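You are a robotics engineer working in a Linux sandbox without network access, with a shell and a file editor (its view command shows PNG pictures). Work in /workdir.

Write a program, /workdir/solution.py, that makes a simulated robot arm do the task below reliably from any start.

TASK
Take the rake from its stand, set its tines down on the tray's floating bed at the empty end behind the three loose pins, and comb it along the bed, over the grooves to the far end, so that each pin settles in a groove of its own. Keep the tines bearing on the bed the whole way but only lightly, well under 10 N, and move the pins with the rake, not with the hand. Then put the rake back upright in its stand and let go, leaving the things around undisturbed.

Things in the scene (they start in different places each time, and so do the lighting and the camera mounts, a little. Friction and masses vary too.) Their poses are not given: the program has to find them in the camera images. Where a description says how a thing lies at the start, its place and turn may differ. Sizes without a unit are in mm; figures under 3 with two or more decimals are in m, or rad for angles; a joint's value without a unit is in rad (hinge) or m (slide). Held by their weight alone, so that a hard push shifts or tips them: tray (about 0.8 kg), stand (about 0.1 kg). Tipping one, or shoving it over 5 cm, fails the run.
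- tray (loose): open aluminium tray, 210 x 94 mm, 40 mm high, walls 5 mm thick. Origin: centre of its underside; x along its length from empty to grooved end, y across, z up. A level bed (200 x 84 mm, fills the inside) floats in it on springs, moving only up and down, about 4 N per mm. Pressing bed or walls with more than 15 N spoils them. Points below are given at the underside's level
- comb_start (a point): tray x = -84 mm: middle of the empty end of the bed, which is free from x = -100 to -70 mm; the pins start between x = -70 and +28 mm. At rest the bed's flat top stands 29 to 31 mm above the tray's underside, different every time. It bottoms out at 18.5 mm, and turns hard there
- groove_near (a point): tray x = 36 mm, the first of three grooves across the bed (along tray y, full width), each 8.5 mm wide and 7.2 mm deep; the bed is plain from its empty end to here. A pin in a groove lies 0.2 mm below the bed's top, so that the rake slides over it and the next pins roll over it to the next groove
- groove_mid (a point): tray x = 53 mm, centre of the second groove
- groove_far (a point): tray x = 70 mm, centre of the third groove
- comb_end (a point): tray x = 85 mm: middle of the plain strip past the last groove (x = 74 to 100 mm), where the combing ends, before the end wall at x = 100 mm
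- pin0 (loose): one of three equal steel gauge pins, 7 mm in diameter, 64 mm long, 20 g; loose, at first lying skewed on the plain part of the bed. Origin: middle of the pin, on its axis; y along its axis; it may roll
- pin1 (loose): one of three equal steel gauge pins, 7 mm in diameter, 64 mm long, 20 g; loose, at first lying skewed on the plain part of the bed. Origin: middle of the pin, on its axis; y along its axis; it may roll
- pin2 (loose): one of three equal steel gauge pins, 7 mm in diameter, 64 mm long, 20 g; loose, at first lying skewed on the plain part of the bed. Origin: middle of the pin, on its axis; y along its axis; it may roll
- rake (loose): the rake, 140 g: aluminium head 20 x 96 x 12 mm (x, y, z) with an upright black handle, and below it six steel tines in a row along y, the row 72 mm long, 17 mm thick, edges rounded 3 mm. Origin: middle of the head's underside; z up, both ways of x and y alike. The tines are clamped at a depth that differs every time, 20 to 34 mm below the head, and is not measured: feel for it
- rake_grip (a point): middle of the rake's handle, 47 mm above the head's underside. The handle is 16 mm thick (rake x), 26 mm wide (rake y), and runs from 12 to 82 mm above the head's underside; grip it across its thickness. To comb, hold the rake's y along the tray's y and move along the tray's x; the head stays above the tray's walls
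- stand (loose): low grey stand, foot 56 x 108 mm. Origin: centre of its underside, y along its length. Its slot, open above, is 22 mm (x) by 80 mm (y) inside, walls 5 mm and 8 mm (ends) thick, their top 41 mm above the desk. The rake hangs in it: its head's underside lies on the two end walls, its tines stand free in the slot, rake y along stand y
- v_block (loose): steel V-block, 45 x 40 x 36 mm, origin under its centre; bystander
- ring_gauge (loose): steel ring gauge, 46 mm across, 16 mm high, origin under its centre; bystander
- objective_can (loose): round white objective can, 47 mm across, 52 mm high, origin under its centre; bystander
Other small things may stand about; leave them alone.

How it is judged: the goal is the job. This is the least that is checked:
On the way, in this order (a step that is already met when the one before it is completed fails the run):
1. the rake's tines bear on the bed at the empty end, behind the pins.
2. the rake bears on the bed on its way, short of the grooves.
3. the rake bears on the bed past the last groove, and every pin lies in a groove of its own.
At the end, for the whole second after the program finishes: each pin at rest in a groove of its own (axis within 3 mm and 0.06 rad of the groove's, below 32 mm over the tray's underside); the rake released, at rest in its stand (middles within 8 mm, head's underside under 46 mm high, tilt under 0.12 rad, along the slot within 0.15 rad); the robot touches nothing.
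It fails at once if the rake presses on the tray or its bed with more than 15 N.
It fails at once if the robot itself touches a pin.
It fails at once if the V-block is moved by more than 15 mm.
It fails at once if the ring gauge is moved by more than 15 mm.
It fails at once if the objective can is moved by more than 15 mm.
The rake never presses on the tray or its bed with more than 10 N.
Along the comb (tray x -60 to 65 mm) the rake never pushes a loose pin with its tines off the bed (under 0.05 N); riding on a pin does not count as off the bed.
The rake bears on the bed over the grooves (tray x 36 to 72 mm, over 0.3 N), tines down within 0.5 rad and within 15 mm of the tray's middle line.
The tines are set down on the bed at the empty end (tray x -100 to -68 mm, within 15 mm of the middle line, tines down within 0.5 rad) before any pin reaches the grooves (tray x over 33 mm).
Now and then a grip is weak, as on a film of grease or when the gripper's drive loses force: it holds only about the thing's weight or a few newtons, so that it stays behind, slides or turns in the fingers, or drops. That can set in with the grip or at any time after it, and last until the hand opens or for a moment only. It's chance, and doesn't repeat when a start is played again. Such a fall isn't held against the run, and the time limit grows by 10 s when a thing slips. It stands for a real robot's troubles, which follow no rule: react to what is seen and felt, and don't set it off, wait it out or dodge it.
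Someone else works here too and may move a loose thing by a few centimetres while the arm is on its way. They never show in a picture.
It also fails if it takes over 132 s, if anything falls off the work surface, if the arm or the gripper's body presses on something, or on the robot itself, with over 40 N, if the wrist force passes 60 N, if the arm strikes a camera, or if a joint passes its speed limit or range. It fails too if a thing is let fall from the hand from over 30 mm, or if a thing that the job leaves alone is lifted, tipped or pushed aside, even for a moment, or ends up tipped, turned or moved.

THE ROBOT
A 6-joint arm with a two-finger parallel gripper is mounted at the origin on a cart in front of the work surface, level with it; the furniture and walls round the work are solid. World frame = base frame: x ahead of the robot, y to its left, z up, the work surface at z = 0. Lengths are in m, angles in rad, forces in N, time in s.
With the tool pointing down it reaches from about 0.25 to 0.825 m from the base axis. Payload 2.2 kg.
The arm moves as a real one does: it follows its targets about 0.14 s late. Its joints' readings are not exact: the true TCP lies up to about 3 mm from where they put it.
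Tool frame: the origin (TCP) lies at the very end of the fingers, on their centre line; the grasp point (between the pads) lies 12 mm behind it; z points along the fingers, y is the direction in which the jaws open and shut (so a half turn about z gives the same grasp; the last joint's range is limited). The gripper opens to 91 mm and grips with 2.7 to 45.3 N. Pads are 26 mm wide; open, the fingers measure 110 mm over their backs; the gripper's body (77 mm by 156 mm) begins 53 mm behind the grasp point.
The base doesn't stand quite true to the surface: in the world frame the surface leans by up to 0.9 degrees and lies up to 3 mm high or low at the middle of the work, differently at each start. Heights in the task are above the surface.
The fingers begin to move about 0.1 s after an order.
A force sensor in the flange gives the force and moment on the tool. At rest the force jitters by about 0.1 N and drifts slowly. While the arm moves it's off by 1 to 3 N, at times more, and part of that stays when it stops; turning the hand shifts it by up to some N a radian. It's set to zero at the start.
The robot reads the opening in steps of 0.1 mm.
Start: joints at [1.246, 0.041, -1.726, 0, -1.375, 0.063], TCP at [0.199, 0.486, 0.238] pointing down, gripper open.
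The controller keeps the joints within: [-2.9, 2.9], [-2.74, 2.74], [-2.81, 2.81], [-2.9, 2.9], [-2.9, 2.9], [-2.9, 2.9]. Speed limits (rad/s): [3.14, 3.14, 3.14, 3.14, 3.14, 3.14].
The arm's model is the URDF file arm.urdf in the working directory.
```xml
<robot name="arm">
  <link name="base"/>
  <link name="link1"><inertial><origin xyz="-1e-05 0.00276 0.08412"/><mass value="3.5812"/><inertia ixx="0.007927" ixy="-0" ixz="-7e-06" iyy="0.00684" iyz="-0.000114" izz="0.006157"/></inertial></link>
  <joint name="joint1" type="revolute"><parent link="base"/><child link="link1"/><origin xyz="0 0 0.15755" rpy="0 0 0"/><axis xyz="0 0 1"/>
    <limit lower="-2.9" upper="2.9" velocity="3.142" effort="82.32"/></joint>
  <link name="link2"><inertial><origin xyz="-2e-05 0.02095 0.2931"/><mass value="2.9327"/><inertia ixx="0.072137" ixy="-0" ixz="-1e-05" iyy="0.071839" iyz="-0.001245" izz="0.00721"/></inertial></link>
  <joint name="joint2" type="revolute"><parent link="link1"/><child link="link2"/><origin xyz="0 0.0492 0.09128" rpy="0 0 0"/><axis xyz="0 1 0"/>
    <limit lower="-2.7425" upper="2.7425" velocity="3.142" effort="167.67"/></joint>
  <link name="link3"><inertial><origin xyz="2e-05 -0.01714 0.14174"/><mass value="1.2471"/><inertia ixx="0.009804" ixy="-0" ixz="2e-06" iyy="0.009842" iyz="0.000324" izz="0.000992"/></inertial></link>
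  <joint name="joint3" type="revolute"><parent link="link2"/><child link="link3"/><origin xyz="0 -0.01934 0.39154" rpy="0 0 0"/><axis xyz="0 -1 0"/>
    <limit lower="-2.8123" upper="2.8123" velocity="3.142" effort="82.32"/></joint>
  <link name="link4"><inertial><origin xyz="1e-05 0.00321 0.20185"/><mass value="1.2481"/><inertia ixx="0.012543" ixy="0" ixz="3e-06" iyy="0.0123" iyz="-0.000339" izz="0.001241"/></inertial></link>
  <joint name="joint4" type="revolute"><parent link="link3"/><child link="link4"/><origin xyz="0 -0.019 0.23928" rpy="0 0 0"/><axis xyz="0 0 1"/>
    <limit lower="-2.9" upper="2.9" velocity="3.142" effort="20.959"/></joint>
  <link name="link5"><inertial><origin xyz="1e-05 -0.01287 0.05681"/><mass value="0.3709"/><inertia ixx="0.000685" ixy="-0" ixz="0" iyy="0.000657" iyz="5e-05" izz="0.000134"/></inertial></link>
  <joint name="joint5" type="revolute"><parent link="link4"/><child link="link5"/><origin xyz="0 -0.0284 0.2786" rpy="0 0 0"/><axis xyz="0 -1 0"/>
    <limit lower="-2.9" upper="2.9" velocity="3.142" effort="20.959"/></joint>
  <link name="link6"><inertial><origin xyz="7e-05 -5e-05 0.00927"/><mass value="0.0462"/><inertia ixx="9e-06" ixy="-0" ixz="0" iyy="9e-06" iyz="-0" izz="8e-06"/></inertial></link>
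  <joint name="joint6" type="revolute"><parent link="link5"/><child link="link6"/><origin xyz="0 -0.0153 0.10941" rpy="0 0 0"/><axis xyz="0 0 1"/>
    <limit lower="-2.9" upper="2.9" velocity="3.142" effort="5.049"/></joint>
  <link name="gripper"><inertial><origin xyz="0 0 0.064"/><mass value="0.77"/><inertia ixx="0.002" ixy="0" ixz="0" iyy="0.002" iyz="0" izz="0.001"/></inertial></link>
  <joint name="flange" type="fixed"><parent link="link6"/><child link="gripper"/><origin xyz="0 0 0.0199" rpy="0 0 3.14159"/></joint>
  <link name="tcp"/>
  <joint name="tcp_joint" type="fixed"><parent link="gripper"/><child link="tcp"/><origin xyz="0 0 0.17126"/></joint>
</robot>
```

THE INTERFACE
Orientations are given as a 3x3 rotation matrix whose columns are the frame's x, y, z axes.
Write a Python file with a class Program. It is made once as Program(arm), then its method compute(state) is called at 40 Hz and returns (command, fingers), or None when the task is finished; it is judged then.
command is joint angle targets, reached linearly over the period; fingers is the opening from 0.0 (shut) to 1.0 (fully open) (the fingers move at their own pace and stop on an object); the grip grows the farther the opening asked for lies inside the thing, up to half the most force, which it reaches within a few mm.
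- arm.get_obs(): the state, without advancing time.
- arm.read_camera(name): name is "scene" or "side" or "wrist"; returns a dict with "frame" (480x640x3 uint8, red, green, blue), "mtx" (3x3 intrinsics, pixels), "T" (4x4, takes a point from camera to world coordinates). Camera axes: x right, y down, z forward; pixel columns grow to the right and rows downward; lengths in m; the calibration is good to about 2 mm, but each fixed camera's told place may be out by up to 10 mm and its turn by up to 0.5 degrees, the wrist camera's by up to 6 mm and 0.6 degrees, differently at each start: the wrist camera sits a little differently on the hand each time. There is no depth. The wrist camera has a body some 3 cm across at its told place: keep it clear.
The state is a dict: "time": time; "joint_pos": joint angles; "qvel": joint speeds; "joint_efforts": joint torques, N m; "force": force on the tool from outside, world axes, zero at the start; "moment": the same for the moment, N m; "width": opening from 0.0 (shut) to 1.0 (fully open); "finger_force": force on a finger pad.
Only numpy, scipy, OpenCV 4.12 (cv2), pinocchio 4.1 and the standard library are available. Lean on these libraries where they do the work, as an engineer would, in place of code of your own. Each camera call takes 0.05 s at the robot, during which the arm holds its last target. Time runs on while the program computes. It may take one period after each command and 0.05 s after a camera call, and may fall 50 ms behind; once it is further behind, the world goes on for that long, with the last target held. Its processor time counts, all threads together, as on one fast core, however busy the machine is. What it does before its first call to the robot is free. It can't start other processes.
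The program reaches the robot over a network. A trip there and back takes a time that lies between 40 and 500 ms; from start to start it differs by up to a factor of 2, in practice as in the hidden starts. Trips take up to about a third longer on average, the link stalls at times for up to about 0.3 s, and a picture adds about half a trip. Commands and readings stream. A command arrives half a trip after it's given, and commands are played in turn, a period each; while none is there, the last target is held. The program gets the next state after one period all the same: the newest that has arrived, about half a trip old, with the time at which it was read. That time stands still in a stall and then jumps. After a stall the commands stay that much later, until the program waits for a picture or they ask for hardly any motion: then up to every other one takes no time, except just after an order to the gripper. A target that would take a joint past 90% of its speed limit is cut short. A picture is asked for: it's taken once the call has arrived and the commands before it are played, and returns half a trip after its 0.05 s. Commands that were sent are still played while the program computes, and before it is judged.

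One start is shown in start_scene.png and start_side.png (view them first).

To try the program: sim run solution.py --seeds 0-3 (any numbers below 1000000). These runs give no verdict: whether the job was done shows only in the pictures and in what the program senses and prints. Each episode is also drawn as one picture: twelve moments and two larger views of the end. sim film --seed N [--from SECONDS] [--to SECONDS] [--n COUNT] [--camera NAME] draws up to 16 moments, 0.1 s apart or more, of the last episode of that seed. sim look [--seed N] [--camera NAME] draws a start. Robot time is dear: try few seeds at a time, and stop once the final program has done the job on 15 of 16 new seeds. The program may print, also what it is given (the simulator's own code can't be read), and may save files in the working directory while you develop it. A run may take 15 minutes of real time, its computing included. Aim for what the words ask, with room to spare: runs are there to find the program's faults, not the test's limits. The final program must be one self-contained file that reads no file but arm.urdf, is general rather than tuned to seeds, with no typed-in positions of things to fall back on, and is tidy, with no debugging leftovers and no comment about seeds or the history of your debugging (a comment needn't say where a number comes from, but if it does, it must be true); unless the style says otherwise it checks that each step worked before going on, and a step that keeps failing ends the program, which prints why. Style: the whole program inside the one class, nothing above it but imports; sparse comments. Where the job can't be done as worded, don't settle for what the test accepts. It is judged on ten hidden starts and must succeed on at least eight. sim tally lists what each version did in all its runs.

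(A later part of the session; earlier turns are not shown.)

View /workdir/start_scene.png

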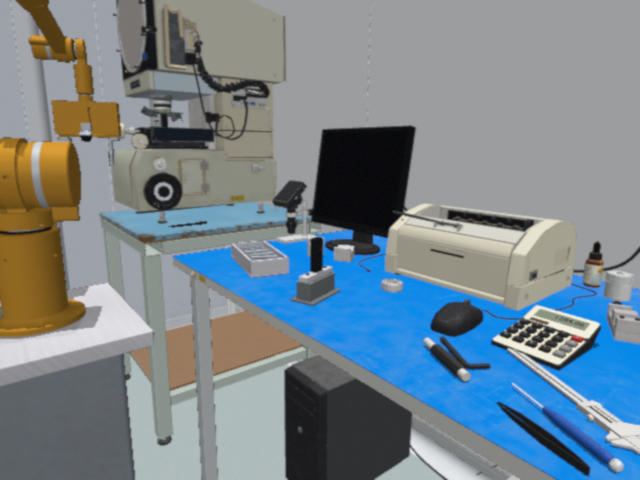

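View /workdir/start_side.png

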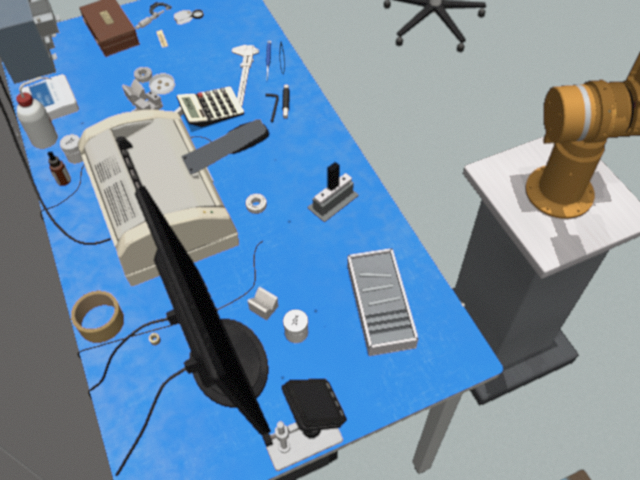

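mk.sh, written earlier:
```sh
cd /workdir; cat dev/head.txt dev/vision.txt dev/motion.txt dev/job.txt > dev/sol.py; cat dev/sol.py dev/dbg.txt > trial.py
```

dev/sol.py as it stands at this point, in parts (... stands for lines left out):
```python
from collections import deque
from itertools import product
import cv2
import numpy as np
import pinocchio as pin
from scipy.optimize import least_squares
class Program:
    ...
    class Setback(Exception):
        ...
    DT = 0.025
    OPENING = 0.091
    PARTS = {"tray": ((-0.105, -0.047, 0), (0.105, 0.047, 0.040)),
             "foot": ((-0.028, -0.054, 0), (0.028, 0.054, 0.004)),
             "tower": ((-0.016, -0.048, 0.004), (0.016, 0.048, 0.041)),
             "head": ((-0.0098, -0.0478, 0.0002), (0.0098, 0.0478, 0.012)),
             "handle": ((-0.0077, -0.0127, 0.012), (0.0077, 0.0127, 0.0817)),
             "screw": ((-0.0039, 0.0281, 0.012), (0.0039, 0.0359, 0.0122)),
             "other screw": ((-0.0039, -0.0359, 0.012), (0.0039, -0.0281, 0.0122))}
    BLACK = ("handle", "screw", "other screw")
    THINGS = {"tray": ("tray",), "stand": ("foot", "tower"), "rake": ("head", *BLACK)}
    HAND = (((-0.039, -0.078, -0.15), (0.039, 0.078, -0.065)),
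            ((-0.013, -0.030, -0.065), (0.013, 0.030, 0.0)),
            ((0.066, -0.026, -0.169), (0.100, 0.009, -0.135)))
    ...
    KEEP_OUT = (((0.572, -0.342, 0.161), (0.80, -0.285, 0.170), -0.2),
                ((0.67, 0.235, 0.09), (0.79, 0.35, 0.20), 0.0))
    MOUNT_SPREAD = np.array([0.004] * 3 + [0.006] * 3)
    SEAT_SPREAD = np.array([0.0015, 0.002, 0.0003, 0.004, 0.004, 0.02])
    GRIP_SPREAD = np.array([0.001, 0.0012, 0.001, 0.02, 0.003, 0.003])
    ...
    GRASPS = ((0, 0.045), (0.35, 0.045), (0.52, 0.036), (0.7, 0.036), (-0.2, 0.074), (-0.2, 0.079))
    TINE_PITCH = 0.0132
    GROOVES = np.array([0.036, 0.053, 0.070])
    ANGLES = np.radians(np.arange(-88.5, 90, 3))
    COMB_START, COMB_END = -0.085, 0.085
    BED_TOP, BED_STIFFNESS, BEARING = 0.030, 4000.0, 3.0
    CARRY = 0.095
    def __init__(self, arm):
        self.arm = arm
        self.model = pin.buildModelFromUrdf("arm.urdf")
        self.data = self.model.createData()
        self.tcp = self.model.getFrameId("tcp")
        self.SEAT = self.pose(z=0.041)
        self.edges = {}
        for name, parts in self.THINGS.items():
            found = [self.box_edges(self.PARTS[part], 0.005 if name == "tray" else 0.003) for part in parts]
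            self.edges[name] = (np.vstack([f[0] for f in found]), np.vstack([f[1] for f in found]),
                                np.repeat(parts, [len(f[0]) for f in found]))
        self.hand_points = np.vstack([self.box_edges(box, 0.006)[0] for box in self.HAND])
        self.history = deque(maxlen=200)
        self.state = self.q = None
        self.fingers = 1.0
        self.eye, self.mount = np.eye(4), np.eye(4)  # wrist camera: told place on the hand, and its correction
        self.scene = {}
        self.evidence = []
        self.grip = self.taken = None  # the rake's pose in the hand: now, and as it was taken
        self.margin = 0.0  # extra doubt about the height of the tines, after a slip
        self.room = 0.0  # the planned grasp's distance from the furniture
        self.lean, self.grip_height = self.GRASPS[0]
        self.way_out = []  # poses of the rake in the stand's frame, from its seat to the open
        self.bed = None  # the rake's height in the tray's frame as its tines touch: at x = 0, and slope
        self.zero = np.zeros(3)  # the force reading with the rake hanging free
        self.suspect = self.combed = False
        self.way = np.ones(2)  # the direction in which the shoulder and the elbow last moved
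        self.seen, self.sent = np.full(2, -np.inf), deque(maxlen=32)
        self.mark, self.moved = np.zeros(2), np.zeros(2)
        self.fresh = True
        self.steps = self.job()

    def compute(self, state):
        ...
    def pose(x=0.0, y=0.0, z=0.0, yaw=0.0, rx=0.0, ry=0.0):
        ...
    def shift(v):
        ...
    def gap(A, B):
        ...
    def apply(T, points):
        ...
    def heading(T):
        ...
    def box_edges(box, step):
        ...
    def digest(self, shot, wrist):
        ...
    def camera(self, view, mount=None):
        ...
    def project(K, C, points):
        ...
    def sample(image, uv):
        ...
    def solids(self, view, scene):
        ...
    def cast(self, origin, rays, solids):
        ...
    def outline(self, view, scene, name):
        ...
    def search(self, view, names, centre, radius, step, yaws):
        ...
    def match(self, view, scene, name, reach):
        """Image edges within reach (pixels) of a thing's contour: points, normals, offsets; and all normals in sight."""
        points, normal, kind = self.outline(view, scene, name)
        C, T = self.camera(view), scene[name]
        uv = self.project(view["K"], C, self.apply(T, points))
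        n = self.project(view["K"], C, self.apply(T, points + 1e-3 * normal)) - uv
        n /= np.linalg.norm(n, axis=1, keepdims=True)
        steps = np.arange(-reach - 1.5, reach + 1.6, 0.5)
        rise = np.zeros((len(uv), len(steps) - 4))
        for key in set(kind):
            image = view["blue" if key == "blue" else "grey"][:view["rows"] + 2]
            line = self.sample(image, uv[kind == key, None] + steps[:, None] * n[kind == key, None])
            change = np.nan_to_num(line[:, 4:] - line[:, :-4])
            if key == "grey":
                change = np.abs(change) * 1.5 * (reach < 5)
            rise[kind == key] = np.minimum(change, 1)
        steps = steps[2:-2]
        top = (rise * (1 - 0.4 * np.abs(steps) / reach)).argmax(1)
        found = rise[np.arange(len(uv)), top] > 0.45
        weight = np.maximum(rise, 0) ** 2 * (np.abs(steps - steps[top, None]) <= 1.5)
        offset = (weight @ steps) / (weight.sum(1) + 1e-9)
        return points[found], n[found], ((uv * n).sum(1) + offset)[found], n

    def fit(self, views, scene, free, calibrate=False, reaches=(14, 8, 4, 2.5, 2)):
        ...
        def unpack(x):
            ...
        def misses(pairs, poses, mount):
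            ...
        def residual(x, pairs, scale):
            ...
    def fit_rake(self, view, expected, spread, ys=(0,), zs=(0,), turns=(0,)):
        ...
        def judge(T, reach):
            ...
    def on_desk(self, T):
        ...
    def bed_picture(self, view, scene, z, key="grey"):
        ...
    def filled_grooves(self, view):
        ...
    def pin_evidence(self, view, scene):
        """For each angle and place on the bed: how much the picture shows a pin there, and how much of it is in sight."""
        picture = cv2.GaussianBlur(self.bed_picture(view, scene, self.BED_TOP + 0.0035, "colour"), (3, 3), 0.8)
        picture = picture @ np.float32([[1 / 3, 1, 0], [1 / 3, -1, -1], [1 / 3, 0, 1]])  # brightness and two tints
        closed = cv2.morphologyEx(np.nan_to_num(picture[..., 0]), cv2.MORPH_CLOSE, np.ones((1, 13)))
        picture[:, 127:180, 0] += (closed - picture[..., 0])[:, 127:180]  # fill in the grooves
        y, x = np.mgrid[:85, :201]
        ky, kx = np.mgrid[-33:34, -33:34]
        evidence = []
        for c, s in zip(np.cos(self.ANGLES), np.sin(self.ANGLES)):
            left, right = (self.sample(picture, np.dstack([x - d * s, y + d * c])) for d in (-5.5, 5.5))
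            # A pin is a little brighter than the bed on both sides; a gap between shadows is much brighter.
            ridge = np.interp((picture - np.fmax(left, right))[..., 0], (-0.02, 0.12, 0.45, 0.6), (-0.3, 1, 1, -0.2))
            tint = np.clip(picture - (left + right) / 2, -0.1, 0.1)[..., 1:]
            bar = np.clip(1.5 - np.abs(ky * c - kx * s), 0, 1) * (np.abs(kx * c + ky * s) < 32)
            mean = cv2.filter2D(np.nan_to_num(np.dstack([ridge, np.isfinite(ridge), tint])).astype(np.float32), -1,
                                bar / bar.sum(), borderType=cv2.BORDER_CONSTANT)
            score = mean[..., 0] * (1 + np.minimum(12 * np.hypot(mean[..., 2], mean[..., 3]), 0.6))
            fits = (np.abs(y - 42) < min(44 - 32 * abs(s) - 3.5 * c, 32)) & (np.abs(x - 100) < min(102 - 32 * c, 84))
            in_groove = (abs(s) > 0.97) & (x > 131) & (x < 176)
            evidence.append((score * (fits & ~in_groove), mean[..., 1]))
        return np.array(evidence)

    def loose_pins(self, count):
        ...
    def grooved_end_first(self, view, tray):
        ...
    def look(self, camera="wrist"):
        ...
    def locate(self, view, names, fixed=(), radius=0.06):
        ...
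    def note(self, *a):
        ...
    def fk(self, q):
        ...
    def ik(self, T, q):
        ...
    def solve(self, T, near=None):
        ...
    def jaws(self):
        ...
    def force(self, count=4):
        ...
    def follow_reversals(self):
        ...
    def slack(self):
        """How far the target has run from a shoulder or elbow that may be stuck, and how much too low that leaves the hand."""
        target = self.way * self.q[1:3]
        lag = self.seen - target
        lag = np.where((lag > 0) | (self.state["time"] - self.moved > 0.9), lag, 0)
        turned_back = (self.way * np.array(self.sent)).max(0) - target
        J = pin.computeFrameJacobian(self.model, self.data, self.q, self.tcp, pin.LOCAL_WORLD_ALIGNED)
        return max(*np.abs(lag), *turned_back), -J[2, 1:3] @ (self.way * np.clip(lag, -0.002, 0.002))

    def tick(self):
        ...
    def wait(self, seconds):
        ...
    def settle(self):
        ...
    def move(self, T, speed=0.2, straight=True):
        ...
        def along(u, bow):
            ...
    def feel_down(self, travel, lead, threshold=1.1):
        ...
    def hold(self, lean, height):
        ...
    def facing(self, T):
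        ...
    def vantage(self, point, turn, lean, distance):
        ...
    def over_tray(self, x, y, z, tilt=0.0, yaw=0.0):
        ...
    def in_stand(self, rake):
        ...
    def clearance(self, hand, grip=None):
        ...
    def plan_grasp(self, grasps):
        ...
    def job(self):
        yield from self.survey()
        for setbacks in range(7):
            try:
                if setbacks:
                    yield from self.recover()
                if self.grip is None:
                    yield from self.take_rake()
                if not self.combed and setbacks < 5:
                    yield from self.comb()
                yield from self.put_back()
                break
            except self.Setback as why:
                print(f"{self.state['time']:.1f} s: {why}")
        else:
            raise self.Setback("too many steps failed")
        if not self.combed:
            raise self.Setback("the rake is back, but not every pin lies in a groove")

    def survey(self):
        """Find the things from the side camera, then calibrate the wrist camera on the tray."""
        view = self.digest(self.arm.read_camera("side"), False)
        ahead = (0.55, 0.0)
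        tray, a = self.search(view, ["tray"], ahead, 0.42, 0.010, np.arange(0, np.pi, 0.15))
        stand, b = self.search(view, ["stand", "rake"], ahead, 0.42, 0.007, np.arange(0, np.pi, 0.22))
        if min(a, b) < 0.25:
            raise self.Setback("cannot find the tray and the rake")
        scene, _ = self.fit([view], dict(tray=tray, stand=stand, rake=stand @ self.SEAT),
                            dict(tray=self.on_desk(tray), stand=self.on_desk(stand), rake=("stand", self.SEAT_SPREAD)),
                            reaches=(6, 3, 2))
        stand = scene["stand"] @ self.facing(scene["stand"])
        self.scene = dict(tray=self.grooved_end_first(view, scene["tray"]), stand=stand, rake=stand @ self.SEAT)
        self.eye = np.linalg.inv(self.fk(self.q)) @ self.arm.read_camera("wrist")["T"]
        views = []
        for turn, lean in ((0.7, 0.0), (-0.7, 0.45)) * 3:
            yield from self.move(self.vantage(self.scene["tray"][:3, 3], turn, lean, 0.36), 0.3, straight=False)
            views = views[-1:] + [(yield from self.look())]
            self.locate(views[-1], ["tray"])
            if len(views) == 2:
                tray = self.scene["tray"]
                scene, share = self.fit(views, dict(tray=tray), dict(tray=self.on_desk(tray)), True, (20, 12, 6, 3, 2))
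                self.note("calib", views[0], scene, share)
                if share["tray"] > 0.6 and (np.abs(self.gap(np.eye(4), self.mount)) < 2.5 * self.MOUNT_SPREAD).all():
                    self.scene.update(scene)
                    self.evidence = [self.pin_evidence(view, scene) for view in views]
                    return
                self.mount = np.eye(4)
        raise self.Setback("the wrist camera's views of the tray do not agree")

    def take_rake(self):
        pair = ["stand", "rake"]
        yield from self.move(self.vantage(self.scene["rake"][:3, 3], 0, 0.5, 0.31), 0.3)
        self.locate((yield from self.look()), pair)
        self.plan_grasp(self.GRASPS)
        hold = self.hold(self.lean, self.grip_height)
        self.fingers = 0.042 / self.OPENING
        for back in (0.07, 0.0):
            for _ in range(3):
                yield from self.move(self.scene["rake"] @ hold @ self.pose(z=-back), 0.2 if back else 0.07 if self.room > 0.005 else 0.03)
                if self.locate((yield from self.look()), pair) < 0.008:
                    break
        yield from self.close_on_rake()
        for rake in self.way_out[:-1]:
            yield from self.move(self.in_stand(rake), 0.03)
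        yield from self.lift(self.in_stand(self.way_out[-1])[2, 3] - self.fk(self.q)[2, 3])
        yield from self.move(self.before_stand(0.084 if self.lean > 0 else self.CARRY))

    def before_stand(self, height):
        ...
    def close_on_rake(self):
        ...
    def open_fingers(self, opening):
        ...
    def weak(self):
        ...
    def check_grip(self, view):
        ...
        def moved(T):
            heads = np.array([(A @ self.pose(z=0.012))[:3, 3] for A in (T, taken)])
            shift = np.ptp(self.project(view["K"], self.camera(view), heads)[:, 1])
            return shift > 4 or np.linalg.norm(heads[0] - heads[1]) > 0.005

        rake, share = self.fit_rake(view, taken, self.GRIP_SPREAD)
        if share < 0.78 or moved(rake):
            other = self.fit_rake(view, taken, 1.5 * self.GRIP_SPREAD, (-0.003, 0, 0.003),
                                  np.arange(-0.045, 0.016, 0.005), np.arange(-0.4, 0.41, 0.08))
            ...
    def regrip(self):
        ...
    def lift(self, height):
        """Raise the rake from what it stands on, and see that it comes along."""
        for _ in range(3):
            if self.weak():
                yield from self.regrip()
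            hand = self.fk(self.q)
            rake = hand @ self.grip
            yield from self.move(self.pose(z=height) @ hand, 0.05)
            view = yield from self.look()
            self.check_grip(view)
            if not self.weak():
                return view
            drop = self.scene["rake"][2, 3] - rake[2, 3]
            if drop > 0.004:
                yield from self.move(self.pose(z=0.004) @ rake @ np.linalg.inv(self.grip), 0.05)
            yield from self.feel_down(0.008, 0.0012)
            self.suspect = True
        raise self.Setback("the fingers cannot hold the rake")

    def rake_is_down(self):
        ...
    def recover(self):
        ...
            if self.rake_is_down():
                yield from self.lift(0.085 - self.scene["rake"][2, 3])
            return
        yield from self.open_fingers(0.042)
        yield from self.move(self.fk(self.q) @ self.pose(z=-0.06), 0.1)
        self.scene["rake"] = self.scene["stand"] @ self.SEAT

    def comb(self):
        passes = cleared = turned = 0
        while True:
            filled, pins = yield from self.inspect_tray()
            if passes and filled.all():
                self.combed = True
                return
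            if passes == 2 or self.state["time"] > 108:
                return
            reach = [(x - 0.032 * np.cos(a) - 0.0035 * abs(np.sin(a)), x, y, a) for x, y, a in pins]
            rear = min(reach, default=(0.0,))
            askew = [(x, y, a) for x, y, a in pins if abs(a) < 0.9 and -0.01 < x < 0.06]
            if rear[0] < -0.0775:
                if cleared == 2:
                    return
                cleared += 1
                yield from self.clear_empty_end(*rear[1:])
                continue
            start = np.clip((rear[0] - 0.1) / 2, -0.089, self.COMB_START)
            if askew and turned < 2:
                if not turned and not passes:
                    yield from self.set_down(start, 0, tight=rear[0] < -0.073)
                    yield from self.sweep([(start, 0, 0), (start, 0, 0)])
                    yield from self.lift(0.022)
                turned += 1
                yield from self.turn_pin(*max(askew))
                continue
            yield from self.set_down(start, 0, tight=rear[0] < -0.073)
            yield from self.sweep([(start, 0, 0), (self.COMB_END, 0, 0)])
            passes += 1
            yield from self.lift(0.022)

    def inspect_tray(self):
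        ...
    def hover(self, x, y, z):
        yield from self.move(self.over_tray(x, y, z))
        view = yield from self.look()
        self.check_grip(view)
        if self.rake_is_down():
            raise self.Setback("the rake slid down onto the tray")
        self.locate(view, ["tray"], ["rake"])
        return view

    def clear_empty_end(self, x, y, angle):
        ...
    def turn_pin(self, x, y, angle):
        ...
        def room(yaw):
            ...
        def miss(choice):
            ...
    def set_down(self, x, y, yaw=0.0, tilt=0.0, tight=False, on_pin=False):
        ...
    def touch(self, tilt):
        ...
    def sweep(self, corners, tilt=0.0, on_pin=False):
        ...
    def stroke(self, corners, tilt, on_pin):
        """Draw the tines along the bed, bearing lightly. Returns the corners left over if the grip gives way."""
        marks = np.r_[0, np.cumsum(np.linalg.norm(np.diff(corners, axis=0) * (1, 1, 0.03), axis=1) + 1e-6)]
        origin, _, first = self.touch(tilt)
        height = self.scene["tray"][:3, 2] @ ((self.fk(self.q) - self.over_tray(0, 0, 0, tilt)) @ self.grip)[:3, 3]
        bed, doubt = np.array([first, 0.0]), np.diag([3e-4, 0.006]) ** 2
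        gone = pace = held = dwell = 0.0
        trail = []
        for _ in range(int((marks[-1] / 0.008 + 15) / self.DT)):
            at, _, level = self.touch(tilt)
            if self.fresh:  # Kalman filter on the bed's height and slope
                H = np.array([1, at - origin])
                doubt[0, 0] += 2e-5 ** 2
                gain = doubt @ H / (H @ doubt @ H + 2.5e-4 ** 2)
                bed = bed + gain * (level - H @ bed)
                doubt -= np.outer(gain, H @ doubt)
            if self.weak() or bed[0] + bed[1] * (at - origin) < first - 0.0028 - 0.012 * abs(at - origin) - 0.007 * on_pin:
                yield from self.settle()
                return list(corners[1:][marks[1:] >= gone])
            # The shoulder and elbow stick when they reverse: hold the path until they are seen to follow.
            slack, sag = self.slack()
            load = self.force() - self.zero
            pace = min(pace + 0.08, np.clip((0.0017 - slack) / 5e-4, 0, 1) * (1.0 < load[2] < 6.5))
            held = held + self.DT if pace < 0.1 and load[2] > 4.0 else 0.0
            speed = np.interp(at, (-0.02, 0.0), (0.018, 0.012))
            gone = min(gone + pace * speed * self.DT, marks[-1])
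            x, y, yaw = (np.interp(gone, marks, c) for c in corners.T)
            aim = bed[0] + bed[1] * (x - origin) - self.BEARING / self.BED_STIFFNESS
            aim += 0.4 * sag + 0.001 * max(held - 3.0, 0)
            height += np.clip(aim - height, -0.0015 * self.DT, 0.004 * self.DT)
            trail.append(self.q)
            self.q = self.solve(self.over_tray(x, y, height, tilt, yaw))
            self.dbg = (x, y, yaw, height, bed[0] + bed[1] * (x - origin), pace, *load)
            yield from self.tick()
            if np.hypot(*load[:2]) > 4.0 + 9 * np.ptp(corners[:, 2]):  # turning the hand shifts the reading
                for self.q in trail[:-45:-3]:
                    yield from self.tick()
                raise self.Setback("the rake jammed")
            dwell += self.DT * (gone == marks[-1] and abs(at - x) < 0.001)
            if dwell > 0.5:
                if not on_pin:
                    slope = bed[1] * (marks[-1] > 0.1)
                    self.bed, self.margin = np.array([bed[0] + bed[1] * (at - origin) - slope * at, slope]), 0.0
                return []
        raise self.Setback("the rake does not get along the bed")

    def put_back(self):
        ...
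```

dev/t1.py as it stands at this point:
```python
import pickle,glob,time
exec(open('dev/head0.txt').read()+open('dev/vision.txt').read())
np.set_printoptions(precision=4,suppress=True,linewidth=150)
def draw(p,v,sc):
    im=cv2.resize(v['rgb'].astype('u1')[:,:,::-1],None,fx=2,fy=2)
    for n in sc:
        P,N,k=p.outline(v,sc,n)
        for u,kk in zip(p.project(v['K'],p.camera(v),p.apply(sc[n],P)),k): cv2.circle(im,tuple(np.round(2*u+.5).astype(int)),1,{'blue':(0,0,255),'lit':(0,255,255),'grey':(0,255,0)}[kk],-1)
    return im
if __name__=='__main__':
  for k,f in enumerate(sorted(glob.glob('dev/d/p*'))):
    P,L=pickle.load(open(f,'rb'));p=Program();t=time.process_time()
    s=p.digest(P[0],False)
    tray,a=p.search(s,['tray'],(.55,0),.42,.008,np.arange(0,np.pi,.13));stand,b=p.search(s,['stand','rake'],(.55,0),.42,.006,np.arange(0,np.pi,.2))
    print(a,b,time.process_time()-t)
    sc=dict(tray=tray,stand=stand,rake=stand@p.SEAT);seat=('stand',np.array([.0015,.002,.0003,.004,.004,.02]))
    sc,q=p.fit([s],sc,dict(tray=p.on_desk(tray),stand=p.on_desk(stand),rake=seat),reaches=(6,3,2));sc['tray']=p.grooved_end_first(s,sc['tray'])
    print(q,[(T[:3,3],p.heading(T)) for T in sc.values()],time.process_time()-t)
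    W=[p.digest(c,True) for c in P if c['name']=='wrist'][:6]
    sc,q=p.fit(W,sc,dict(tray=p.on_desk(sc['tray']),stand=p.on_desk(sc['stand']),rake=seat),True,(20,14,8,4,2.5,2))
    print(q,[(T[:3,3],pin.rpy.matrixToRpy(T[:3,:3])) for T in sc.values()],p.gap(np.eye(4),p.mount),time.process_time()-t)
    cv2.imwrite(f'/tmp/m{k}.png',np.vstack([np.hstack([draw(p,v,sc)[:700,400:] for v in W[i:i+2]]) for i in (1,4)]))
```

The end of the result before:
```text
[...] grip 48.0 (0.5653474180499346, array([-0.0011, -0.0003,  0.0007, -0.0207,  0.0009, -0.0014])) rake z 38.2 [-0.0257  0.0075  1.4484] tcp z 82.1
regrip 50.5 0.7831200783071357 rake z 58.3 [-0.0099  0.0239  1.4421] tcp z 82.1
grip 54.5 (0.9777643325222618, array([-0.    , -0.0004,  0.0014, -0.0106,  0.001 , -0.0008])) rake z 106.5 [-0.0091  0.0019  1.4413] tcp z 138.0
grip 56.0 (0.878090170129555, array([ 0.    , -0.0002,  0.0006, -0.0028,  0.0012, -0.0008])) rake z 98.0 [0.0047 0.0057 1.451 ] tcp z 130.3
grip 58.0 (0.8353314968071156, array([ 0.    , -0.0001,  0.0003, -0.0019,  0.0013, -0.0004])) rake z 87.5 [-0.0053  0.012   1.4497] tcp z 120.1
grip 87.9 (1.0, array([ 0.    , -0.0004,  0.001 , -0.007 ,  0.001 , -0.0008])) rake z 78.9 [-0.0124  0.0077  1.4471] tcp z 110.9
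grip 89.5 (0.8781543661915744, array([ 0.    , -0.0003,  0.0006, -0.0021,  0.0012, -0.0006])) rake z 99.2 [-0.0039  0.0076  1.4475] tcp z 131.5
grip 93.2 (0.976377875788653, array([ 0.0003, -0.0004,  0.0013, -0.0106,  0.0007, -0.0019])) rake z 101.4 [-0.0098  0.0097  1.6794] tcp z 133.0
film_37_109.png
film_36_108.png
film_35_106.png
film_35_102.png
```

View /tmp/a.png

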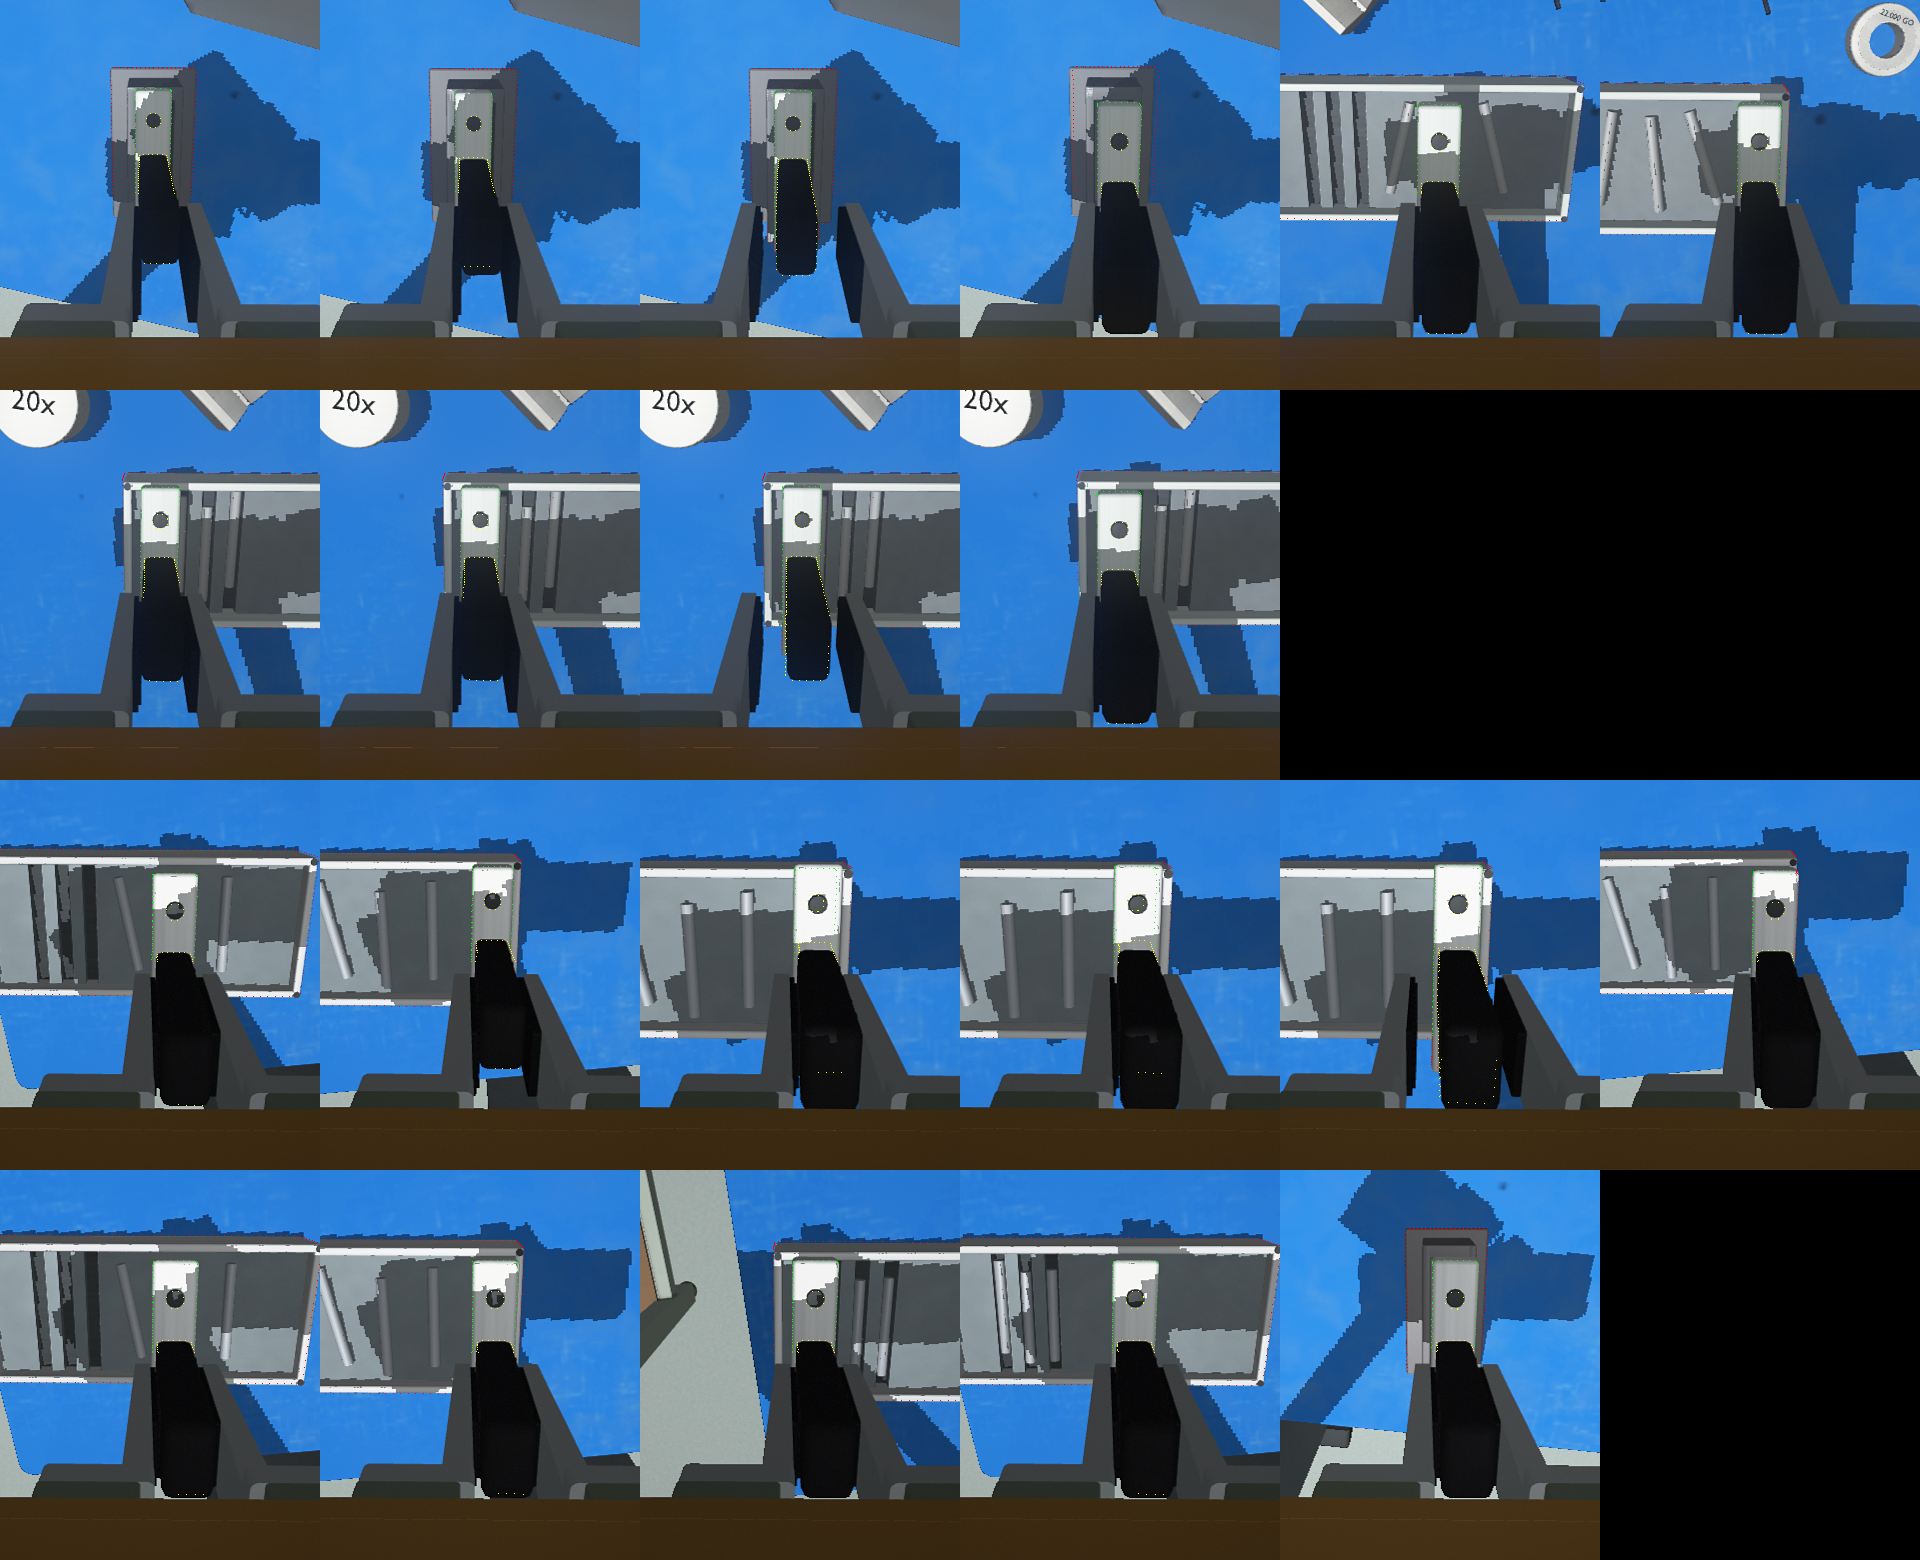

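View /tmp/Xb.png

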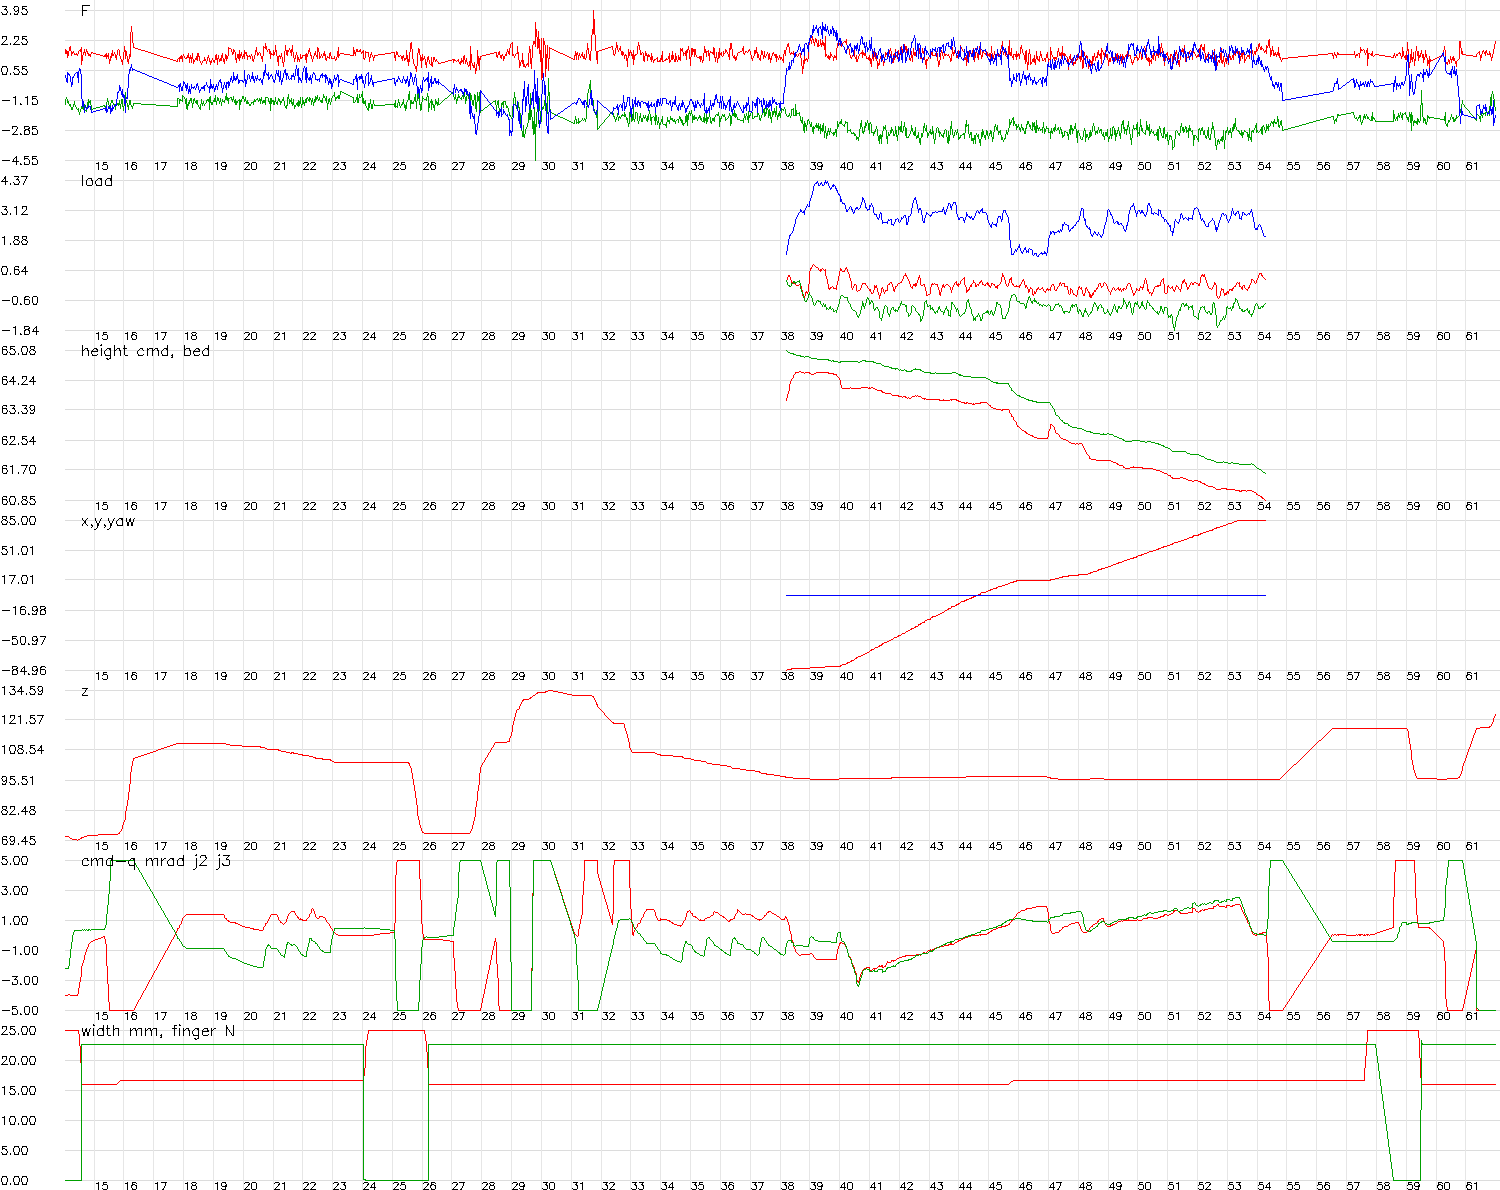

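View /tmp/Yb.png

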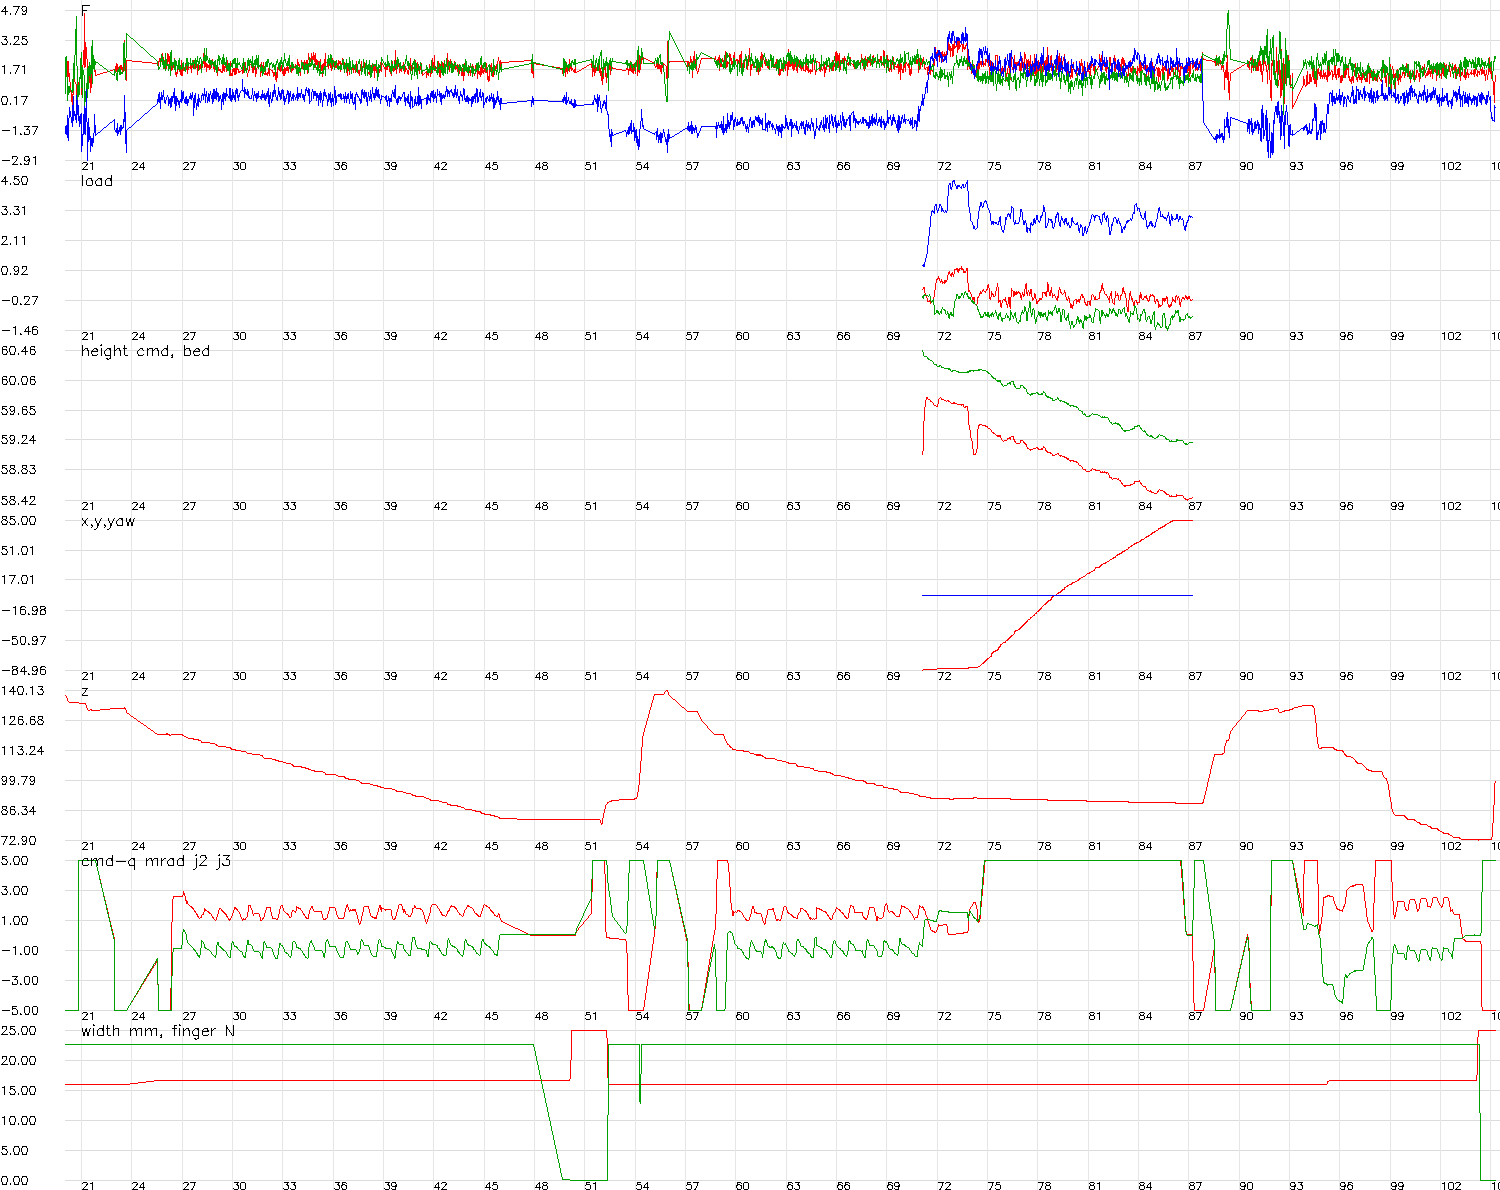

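```bash
cd /workdir && python - <<'E'
j=open('dev/job.txt').read()
j=j.replace('''        self.check_grip(view)
        if self.rake_is_down():
            raise''','''        self.check_grip(view)
        if self.suspect:  # it may still have been sliding
            view = yield from self.look()
            self.check_grip(view)
        if self.rake_is_down():
            raise''')
j=j.replace("np.arange(-0.045, 0.016, 0.005)","np.arange(-0.045, 0.026, 0.005)")
j=j.replace('''            drop = self.scene["rake"][2, 3] - rake[2, 3]
            if drop > 0.004:
                yield from self.move(self.pose(z=0.004) @ rake @ np.linalg.inv(self.grip), 0.05)
            yield from self.feel_down(0.008, 0.0012)
''','''            if self.scene["rake"][2, 3] - rake[2, 3] > 0.004:
                clear = min(0.004 + self.margin, self.scene["rake"][2, 3] - rake[2, 3])
                yield from self.move(self.pose(z=clear) @ rake @ np.linalg.inv(self.grip), 0.05)
                yield from self.feel_down(clear + 0.004, 0.0012)
''')
j=j.replace('''                yield from self.move(self.scene["rake"] @ hold @ self.pose(z=-back), 0.2 if back else 0.07 if self.room > 0.005 else 0.03)
''','''                yield from self.move(self.scene["rake"] @ hold @ self.pose(z=-back), speed)
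''').replace("for back in (0.07, 0.0):","for back, speed in (0.07, 0.2), (0.0, 0.07 if self.room > 0.005 else 0.03):")
j=j.replace('''            raise self.Setback("the rake is back, but not every pin lies in a groove")
''','''            raise self.Setback("the rake is back, but not every pin lies in a groove")
        print(f"done: three grooves filled, bearing {min(self.loads):.1f} to {max(self.loads):.1f} N, rake in its stand")
''')
j=j.replace('''            load = self.force() - self.zero
''','''            load = self.force() - self.zero
            self.loads.append(load[2])
''')
j=j.replace('''            if self.weak() or bed[0] + bed[1] * (at - origin) < first - 0.0028 - 0.012 * abs(at - origin) - 0.007 * on_pin:
''','''            sunk = first - bed[0] - bed[1] * (at - origin)  # grows if the rake creeps up between the fingers
            if self.weak() or sunk > 0.0028 + 0.012 * abs(at - origin) + 0.007 * on_pin:
''')
j=j.replace('''                self.note("calib"''','''                self.note("calib"''')
j=j.replace('''            askew = [(x, y, a)''','''            askew = [(x, y, a)''')
j=j.replace('''    def comb(self):
''','''    def comb(self):
        """Deal with any pin that is in the tines' way or lies along the tray, then comb until the grooves are full."""
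''')
open('dev/job.txt','w').write(j)
h=open('dev/head.txt').read()
h=h.replace('''        self.suspect = self.combed = False
''','''        self.suspect = self.combed = False
        self.loads = []
''')
open('dev/head.txt','w').write(h)
v=open('dev/vision.txt').read()
v=v.replace('"""For each angle and place on the bed: how much the picture shows a pin there, and how much of it is in sight."""','"""For each angle and place on the bed: how much it looks like a pin, and how much of that is in sight."""')
v=v.replace('''"""Image edges within reach (pixels) of a thing's contour: points, normals, offsets; and all normals in sight."""''','''"""Image edges within reach (pixels) of a contour: their points, normals and offsets; and all normals sought."""''')
open('dev/vision.txt','w').write(v)
m=open('dev/motion.txt').read()
m=m.replace('"""How far the target has run from a shoulder or elbow that may be stuck, and how much too low that leaves the hand."""','"""How far the target has run from a shoulder or elbow that may be stuck, and how low that leaves the hand."""')
open('dev/motion.txt','w').write(m)
open('dev/final.py','w').write('''import re
s=open('dev/sol.py').read()
s=s.replace("    def note(self, *a):\\n        pass\\n\\n","").replace('rgb=shot["frame"], ','')
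s=''.join(l for l in s.splitlines(True) if not re.match(r"\\s*self\\.(note\\(|dbg|contrast|scores)",l))
open('solution.py','w').write(s.rstrip()+"\\n")
''')
E
sh dev/mk.sh; python dev/final.py; awk 'length>120{print FNR": "length}' solution.py; wc solution.py; python -m pyflakes solution.py 2>&1 | head; grep -n "note\|dbg\|self.contrast\|self.scores" solution.py; sed -n 1,85p solution.py
```

```text
592: 121
  940  5972 50327 solution.py
from collections import deque
from itertools import product

import cv2
import numpy as np
import pinocchio as pin
from scipy.optimize import least_squares


class Program:
    """Comb three pins into their grooves with the rake, then put the rake back."""

    class Setback(Exception):
        """A step did not work; it may be tried again."""

    DT = 0.025
    OPENING = 0.091
    PARTS = {"tray": ((-0.105, -0.047, 0), (0.105, 0.047, 0.040)),
             "foot": ((-0.028, -0.054, 0), (0.028, 0.054, 0.004)),
             "tower": ((-0.016, -0.048, 0.004), (0.016, 0.048, 0.041)),
             "head": ((-0.0098, -0.0478, 0.0002), (0.0098, 0.0478, 0.012)),
             "handle": ((-0.0077, -0.0127, 0.012), (0.0077, 0.0127, 0.0817)),
             "screw": ((-0.0039, 0.0281, 0.012), (0.0039, 0.0359, 0.0122)),
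             "other screw": ((-0.0039, -0.0359, 0.012), (0.0039, -0.0281, 0.0122))}
    BLACK = ("handle", "screw", "other screw")
    THINGS = {"tray": ("tray",), "stand": ("foot", "tower"), "rake": ("head", *BLACK)}
    HAND = (((-0.039, -0.078, -0.15), (0.039, 0.078, -0.065)),
            ((-0.013, -0.030, -0.065), (0.013, 0.030, 0.0)),
            ((0.066, -0.026, -0.169), (0.100, 0.009, -0.135)))
    # Fixed furniture that overhangs the work area, as boxes that slope along x:
    # the printer's paper support and the microscope's screen.
    KEEP_OUT = (((0.572, -0.342, 0.161), (0.80, -0.285, 0.170), -0.2),
                ((0.67, 0.235, 0.09), (0.79, 0.35, 0.20), 0.0))
    MOUNT_SPREAD = np.array([0.004] * 3 + [0.006] * 3)
    SEAT_SPREAD = np.array([0.0015, 0.002, 0.0003, 0.004, 0.004, 0.02])
    GRIP_SPREAD = np.array([0.001, 0.0012, 0.001, 0.02, 0.003, 0.003])
    # Grasps in order of preference: the hand's lean towards the robot, and the height on the handle.
    GRASPS = ((0, 0.045), (0.35, 0.045), (0.52, 0.036), (0.7, 0.036), (-0.2, 0.074), (-0.2, 0.079))
    TINE_PITCH = 0.0132
    GROOVES = np.array([0.036, 0.053, 0.070])
    ANGLES = np.radians(np.arange(-88.5, 90, 3))
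    COMB_START, COMB_END = -0.085, 0.085
    BED_TOP, BED_STIFFNESS, BEARING = 0.030, 4000.0, 3.0
    CARRY = 0.095

    def __init__(self, arm):
        self.arm = arm
        self.model = pin.buildModelFromUrdf("arm.urdf")
        self.data = self.model.createData()
        self.tcp = self.model.getFrameId("tcp")
        self.SEAT = self.pose(z=0.041)
        self.edges = {}
        for name, parts in self.THINGS.items():
            found = [self.box_edges(self.PARTS[part], 0.005 if name == "tray" else 0.003) for part in parts]
            self.edges[name] = (np.vstack([f[0] for f in found]), np.vstack([f[1] for f in found]),
                                np.repeat(parts, [len(f[0]) for f in found]))
        self.hand_points = np.vstack([self.box_edges(box, 0.006)[0] for box in self.HAND])
        self.history = deque(maxlen=200)
        self.state = self.q = None
        self.fingers = 1.0
        self.eye, self.mount = np.eye(4), np.eye(4)  # wrist camera: told place on the hand, and its correction
        self.scene = {}
        self.evidence = []
        self.grip = self.taken = None  # the rake's pose in the hand: now, and as it was taken
        self.margin = 0.0  # extra doubt about the height of the tines, after a slip
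        self.room = 0.0  # the planned grasp's distance from the furniture
        self.lean, self.grip_height = self.GRASPS[0]
        self.way_out = []  # poses of the rake in the stand's frame, from its seat to the open
        self.bed = None  # the rake's height in the tray's frame as its tines touch: at x = 0, and slope
        self.zero = np.zeros(3)  # the force reading with the rake hanging free
        self.suspect = self.combed = False
        self.loads = []
        self.way = np.ones(2)  # the direction in which the shoulder and the elbow last moved
        self.seen, self.sent = np.full(2, -np.inf), deque(maxlen=32)
        self.mark, self.moved = np.zeros(2), np.zeros(2)
        self.fresh = True
        self.steps = self.job()

    def compute(self, state):
        self.state = state
        if self.q is None:
            self.q = np.array(state["joint_pos"])
        self.fresh = not self.history or state["time"] > self.history[-1]["time"]
        if self.fresh:
            self.history.append(state)
```

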